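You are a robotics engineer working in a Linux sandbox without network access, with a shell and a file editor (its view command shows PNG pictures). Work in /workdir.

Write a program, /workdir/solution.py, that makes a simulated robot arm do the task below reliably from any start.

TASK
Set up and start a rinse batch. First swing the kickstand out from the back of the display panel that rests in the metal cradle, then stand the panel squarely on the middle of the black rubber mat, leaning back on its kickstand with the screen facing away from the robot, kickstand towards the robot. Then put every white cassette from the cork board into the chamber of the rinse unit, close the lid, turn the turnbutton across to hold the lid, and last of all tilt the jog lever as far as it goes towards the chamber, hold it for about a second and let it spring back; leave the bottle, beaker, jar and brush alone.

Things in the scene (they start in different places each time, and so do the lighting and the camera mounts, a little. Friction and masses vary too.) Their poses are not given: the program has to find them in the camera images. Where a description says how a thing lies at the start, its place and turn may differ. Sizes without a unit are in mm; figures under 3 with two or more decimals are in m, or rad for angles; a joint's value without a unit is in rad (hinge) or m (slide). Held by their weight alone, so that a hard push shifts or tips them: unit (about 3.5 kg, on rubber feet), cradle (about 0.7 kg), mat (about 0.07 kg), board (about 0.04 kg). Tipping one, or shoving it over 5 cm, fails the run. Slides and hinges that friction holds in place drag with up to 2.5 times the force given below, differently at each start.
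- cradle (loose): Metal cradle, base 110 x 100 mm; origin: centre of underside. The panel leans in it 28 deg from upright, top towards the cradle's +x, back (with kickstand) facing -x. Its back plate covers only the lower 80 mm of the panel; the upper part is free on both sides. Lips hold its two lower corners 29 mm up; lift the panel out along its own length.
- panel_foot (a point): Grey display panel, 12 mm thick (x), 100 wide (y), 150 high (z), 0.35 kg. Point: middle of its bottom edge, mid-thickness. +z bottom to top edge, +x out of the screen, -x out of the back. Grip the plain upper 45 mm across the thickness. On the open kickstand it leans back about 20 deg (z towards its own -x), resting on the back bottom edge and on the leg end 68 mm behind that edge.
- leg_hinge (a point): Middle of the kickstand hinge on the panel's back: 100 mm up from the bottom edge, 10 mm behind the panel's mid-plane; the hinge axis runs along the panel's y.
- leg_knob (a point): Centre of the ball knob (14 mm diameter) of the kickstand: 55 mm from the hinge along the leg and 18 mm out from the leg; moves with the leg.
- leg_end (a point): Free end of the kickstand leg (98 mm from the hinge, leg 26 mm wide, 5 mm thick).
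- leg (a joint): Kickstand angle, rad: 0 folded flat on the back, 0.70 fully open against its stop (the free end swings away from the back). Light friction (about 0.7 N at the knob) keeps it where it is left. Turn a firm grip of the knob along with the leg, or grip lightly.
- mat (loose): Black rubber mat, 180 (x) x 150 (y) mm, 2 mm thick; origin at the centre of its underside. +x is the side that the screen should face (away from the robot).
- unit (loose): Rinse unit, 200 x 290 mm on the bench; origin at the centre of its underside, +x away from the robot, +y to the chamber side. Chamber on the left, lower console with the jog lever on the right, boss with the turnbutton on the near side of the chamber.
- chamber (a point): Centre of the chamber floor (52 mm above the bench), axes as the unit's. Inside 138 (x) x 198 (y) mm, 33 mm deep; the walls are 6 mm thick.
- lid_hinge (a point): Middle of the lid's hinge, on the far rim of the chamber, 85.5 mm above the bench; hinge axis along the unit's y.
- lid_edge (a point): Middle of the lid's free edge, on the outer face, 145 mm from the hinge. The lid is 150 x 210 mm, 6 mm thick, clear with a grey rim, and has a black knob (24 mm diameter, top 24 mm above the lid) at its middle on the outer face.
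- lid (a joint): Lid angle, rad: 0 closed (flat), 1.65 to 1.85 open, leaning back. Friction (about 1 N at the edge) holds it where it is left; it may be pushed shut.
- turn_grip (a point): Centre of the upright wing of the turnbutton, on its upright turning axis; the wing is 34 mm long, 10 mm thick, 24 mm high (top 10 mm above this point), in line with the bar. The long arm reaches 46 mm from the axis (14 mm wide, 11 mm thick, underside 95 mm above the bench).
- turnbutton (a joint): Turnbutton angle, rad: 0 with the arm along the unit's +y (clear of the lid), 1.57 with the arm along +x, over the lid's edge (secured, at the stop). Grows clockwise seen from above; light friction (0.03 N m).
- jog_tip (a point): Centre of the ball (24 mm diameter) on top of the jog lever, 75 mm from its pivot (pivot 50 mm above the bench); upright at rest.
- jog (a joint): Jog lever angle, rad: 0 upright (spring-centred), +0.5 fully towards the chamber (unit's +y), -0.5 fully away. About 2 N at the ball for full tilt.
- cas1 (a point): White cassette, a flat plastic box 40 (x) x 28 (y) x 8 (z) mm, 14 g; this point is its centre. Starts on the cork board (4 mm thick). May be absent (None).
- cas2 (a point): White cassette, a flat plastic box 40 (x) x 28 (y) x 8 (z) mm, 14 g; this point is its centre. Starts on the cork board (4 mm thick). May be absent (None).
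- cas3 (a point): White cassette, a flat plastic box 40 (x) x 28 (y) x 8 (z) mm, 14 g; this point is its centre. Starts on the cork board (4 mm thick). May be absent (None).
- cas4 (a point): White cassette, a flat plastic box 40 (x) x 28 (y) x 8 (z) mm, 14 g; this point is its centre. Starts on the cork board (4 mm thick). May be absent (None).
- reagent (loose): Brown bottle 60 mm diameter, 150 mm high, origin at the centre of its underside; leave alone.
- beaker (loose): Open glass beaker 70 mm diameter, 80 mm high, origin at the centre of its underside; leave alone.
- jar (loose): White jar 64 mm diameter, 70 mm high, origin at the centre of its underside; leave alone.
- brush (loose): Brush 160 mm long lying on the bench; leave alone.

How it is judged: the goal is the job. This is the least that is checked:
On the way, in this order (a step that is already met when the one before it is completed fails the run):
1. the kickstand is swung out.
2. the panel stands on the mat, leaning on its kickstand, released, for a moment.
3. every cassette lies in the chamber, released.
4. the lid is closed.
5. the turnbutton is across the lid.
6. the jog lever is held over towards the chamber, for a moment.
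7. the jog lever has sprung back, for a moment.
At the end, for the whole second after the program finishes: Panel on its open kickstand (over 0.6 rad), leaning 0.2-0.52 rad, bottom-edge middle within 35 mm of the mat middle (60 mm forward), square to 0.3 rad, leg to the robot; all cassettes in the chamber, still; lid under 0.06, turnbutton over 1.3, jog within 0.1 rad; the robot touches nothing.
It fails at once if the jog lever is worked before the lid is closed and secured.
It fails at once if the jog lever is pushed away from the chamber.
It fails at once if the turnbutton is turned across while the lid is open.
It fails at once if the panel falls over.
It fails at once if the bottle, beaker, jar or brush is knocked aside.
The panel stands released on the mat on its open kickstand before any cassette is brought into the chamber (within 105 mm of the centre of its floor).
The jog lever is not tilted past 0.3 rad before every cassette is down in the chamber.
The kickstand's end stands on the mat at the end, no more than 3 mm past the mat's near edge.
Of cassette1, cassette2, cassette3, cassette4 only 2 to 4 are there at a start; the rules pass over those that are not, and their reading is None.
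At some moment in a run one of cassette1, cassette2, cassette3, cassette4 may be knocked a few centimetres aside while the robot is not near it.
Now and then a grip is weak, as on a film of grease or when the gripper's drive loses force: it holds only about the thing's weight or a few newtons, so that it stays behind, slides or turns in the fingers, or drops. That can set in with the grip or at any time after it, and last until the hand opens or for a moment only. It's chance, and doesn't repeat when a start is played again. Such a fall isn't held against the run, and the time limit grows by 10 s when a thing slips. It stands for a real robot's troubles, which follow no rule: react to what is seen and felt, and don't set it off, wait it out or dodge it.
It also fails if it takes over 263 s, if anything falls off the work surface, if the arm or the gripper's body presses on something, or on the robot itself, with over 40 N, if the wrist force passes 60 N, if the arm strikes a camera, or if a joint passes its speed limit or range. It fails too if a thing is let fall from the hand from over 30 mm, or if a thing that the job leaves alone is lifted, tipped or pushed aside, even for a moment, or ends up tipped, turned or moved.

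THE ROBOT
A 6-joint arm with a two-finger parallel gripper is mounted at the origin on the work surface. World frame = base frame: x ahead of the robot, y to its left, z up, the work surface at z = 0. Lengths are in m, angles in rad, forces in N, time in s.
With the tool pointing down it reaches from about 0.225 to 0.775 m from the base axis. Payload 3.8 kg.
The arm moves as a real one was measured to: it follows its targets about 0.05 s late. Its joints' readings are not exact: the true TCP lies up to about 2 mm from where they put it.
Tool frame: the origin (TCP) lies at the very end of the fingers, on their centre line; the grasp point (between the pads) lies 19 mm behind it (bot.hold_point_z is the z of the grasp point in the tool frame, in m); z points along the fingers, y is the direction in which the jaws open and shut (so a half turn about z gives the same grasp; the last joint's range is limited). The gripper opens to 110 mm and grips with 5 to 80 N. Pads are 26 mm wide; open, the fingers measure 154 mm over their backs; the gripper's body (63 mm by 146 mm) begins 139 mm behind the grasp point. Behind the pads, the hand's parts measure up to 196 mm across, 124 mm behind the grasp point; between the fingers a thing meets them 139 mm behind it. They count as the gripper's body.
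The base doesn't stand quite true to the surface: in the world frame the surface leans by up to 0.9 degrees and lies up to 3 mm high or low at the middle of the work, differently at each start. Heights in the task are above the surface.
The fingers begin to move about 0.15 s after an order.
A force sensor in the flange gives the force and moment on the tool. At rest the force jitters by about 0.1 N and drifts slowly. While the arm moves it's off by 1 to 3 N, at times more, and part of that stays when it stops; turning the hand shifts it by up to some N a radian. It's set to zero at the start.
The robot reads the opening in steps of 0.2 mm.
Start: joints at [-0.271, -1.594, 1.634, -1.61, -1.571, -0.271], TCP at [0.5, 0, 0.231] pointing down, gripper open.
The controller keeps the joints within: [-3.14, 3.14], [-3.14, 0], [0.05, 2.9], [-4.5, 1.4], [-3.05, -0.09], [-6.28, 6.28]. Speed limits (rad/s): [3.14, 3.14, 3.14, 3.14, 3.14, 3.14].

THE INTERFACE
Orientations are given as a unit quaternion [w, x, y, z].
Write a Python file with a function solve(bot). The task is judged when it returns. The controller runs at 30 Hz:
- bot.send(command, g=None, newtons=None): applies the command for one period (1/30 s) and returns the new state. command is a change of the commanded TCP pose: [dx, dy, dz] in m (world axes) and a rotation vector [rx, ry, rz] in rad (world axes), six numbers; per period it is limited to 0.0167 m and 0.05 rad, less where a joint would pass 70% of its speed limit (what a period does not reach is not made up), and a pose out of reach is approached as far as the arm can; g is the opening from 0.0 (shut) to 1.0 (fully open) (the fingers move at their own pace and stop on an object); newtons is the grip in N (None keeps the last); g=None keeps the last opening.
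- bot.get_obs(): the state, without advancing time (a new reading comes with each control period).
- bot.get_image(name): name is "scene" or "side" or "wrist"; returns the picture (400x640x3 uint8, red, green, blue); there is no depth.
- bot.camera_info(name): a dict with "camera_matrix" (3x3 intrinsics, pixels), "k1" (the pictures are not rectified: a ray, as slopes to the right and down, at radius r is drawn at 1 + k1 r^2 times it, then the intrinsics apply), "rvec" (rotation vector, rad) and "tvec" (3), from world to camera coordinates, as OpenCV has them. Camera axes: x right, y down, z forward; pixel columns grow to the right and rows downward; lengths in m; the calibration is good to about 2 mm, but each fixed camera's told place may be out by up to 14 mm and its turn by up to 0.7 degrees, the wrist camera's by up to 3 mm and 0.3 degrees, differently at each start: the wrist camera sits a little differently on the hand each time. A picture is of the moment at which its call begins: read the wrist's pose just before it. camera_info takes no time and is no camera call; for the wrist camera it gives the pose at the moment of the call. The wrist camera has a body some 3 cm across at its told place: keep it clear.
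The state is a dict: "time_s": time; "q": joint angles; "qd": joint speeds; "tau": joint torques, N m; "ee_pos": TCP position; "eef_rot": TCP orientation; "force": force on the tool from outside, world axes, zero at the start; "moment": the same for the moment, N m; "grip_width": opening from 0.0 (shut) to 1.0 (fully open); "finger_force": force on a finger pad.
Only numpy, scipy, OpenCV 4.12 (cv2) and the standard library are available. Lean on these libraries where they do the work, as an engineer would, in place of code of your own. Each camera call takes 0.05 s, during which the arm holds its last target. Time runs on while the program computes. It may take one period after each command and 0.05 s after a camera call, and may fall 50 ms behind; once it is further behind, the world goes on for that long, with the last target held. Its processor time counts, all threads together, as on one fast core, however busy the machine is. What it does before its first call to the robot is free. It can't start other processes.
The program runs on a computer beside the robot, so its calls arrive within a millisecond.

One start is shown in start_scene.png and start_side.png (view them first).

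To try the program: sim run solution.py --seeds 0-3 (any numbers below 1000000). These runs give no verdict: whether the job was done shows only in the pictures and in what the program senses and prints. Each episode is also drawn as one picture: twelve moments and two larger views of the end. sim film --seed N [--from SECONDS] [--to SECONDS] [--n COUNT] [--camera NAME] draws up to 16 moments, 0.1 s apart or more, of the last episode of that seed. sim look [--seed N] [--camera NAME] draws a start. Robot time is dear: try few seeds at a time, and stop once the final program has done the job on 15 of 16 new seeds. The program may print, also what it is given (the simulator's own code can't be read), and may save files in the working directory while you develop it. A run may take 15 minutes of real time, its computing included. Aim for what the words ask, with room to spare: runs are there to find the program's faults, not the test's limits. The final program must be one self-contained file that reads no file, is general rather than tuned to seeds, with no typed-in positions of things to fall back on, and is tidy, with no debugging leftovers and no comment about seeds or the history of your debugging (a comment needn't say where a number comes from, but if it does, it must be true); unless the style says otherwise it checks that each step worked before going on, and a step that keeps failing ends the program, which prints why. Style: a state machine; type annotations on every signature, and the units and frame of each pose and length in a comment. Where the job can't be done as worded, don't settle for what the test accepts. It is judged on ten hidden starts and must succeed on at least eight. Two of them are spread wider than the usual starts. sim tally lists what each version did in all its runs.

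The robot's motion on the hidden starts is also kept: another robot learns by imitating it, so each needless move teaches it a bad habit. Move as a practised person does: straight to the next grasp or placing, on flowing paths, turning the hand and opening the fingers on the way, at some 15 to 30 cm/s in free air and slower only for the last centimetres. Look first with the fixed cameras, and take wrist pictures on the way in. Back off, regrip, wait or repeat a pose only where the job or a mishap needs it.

```bash
cd /workdir; ls -la; sim --help; nproc; python3 -V
```

View /workdir/start_scene.png

View /workdir/start_side.png

```text
total 720
drwxr-xr-x  3 agent agent   4096 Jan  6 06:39 .
drwxr-xr-x 23 root  root    4096 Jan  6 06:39 ..
drwxr-xr-x  2 agent agent   4096 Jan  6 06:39 pics
-rw-r--r--  1 agent agent 377623 Jan  1  1970 start_scene.png
-rw-r--r--  1 agent agent 342886 Jan  1  1970 start_side.png
usage: sim [-h] {run,look,film,tally} ...

positional arguments:
  {run,look,film,tally}

options:
  -h, --help            show this help message and exit
4
Python 3.13.15
```

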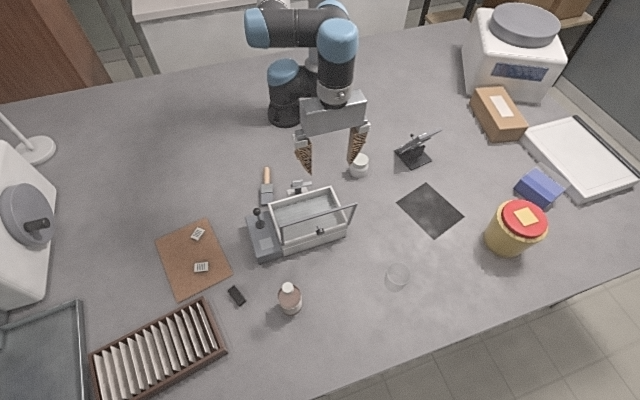

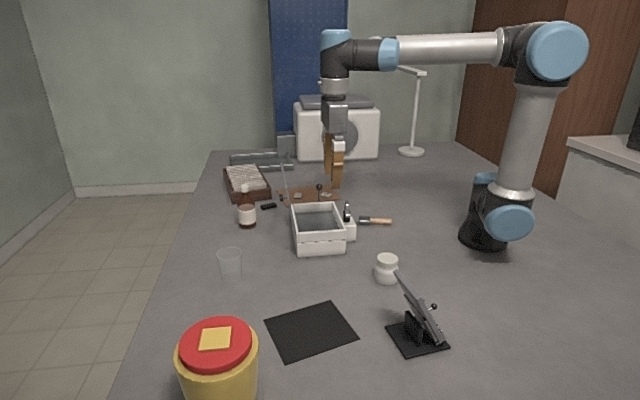

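```bash
cd /workdir; for c in run look film tally; do sim $c --help; done; ls pics; sim tally; python3 -c "import scipy,numpy,cv2;print(scipy.__version__,numpy.__version__,cv2.__version__)"; pip list 2>/dev/null
```

```bash
cd /workdir; python3 -c "
import cv2
for n in ['scene','side']:
    a=cv2.imread(f'start_{n}.png'); cv2.imwrite(f'/tmp/{n}.png',cv2.resize(a[100:380,140:520] if n=='scene' else a[150:400,180:500],None,fx=4,fy=4,interpolation=cv2.INTER_CUBIC))
"
```

View /tmp/scene.png

View /tmp/side.png

```text
usage: sim run [-h] [--seeds SEEDS] [--film] program

positional arguments:
  program

options:
  -h, --help     show this help message and exit
  --seeds SEEDS
  --film
usage: sim look [-h] [--seed SEED] [--camera CAMERA]

options:
  -h, --help       show this help message and exit
  --seed SEED
  --camera CAMERA
usage: sim film [-h] [--seed SEED] [--from START] [--to STOP] [--n N]
                [--camera CAMERA]

options:
  -h, --help       show this help message and exit
  --seed SEED
  --from START
  --to STOP
  --n N
  --camera CAMERA
usage: sim tally [-h] [program]

positional arguments:
  program

options:
  -h, --help  show this help message and exit
no runs yet
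1.16.1 2.3.5 4.12.0
```

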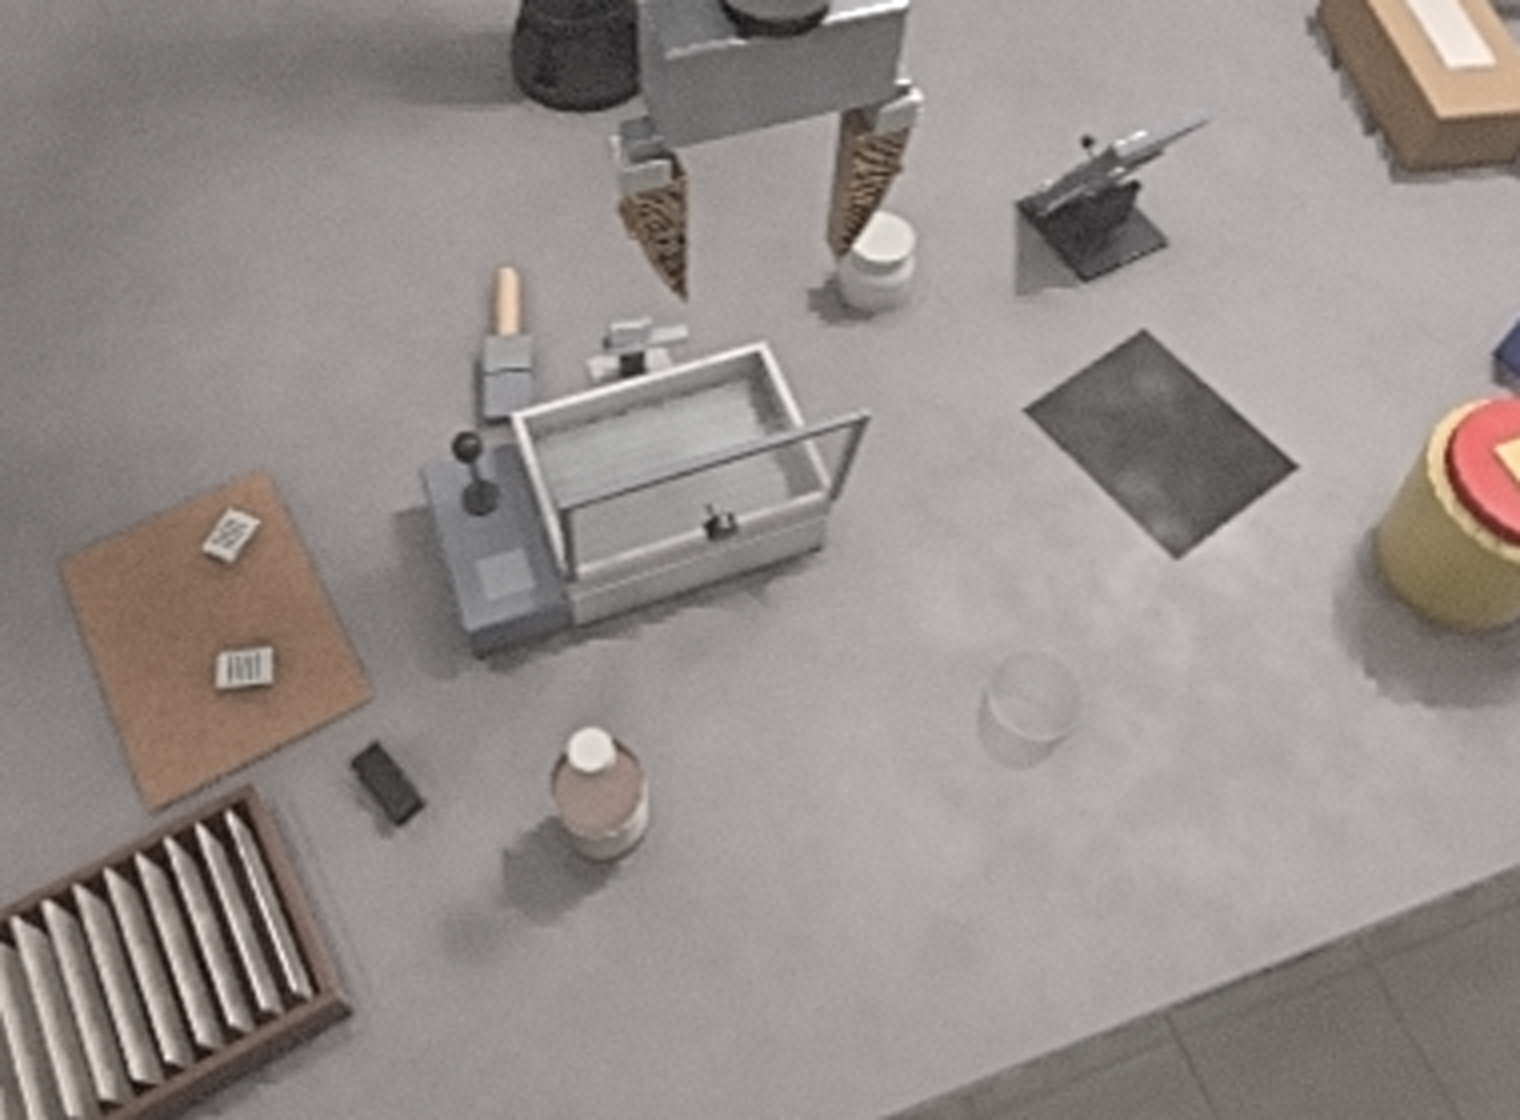

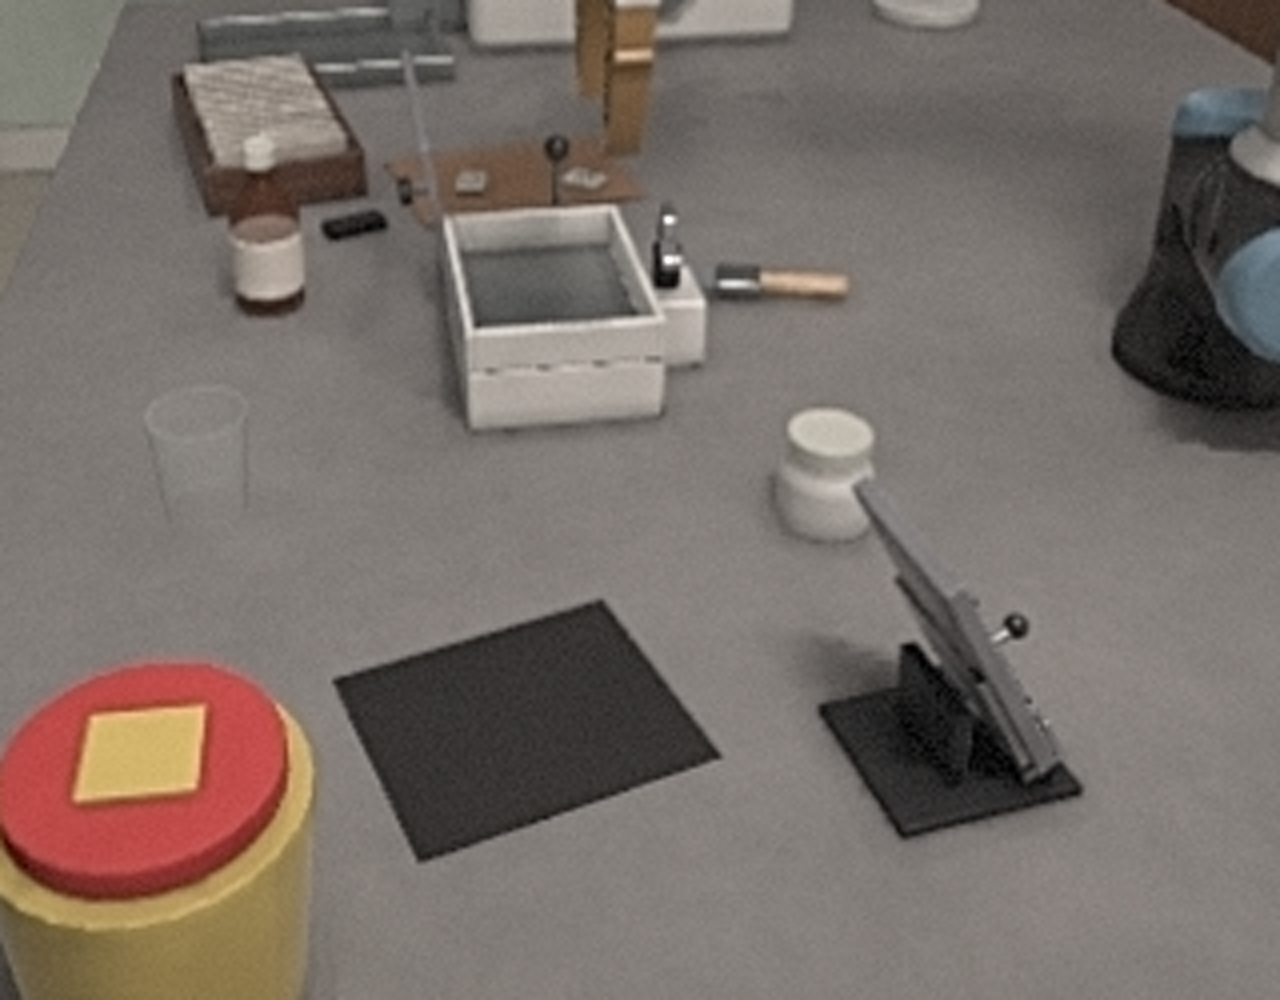

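```bash
cd /workdir; mkdir -p dev data; cat > dev/grab.py <<'E'
import pickle,time,os,numpy as np
def solve(bot):
    d={'obs':bot.get_obs()}
    for n in ['scene','side','wrist']:
        d[n]=(bot.camera_info(n),bot.get_image(n))
    import zlib
    k=zlib.crc32(np.array(d['scene'][0]['tvec']).tobytes())
    print(k,d['obs'],[d[n][0] for n in ['scene','side','wrist']],bot.hold_point_z,[a for a in dir(bot) if a[0]!='_'])
    pickle.dump(d,open(f'/workdir/data/s_{k}.pkl','wb'))
E
time sim run dev/grab.py --seeds 0-1; sim look --seed 3 --camera wrist; ls data pics
```

```text
seed 0: ran (1.45 s)
  peaks (forces smoothed over 0.04 s; joint_speed as a share of its limit): {'wrist_N': 0.03, 'joint_speed': 0.0}
  printed:
    2081758608 {'time_s': 0.0, 'q': array([-0.271332, -1.59432 ,  1.633848, -1.610292, -1.5708  , -0.271368]), 'qd': array([ 4.68597269e-04, -3.32998755e-04, -1.09809982e-03,  2.59386013e-05,
           -7.88094680e-04, -6.59382711e-05]), 'tau': array([-1.80120629e-01, -2.31323243e+01, -2.45605260e+01, -2.88200365e+00,
           -3.30970972e-02,  2.44214687e-02]), 'ee_pos': array([ 4.99977186e-01, -2.70967512e-06,  2.31088242e-01]), 'eef_rot': array([-1.60642464e-05, -1.80000297e-05,  1.00000000e+00,  2.56291120e-06]), 'force': array([0., 0., 0.]), 'moment': array([-2.85252440e-05, -4.01359296e-04,  2.42786412e-04]), 'finger_force': 0.0, 'grip_width': 1.000045248868778} [{'camera_matrix': array([[339.72606934,   0.        , 321.096763  ],
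           [  0.        , 339.72606934, 199.46153298],
           [  0.        ,   0.        ,   1.        ]]), 'k1': -0.013895364590129425, 'rvec': array([ 2.1955279 ,  1.44345341, -0.40652038]), 'tvec': array([-0.20575002, -0.33352034,  1.40289197])}, {'camera_matrix': array([[388.7346878 ,   0.        , 314.75179915],
           [  0.        , 388.7346878 , 199.95713277],
           [  0.        ,   0.        ,   1.        ]]), 'k1': 0.0247406395736588, 'rvec': array([ 0.13247885,  2.57972307, -1.63276788]), 'tvec': array([0.54840359, 0.12597225, 1.25036855])}, {'camera_matrix': array([[279.50979501,   0.        , 318.22080943],
           [  0.        , 279.50979501, 198.88269522],
           [  0.        ,   0.        ,   1.        ]]), 'k1': -0.04897136923211672, 'rvec': array([-2.08642052,  2.08655265,  0.2643876 ]), 'tvec': array([-0.00515578,  0.45070463,  0.58313958])}] -0.0189 ['Unreachable', 'camera_info', 'get_image', 'get_obs', 'hold_point_z', 'send']
seed 1: ran (1.45 s)
  peaks (forces smoothed over 0.04 s; joint_speed as a share of its limit): {'wrist_N': 0.02, 'joint_speed': 0.0}
  printed:
    509393041 {'time_s': 0.0, 'q': array([-0.271296, -1.594284,  1.633812, -1.610328, -1.570788, -0.271284]), 'qd': array([-2.09467477e-04,  4.46262072e-05, -8.12637098e-04, -2.54219320e-04,
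            5.57772262e-04,  8.66462418e-04]), 'tau': array([ -0.03835865, -22.81450625, -24.56035906,  -2.89702874,
             0.06621885,   0.05693549]), 'ee_pos': array([5.00004857e-01, 1.18437056e-05, 2.31092201e-01]), 'eef_rot': array([2.88511493e-06, 5.99999235e-06, 1.00000000e+00, 3.51896278e-06]), 'force': array([0., 0., 0.]), 'moment': array([0.00465198, 0.00310114, 0.00175292]), 'finger_force': 0.0, 'grip_width': 1.000045248868778} [{'camera_matrix': array([[339.72606934,   0.        , 321.096763  ],
           [  0.        , 339.72606934, 199.46153298],
           [  0.        ,   0.        ,   1.        ]]), 'k1': -0.013895364590129425, 'rvec': array([ 2.20163462,  1.37729638, -0.4257037 ]), 'tvec': array([-0.2338689 , -0.32621814,  1.37988654])}, {'camera_matrix': array([[388.7346878 ,   0.        , 314.75179915],
           [  0.        , 388.7346878 , 199.95713277],
           [  0.        ,   0.        ,   1.        ]]), 'k1': 0.0247406395736588, 'rvec': array([ 0.19129643,  2.58114002, -1.64861051]), 'tvec': array([0.54552713, 0.10569687, 1.27437691])}, {'camera_matrix': array([[279.50979501,   0.        , 318.22080943],
           [  0.        , 279.50979501, 198.88269522],
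           [  0.        ,   0.        ,   1.        ]]), 'k1': -0.04897136923211672, 'rvec': array([-2.08642052,  2.08655257,  0.2643873 ]), 'tvec': array([-0.00515431,  0.45070497,  0.58313909])}] -0.0189 ['Unreachable', 'camera_info', 'get_image', 'get_obs', 'hold_point_z', 'send']
2 run
picture: /workdir/pics/look_1.png
data:
s_2081758608.pkl
s_509393041.pkl

pics:
look_1.png

real	0m6.324s
user	0m0.032s
sys	0m0.004s
```

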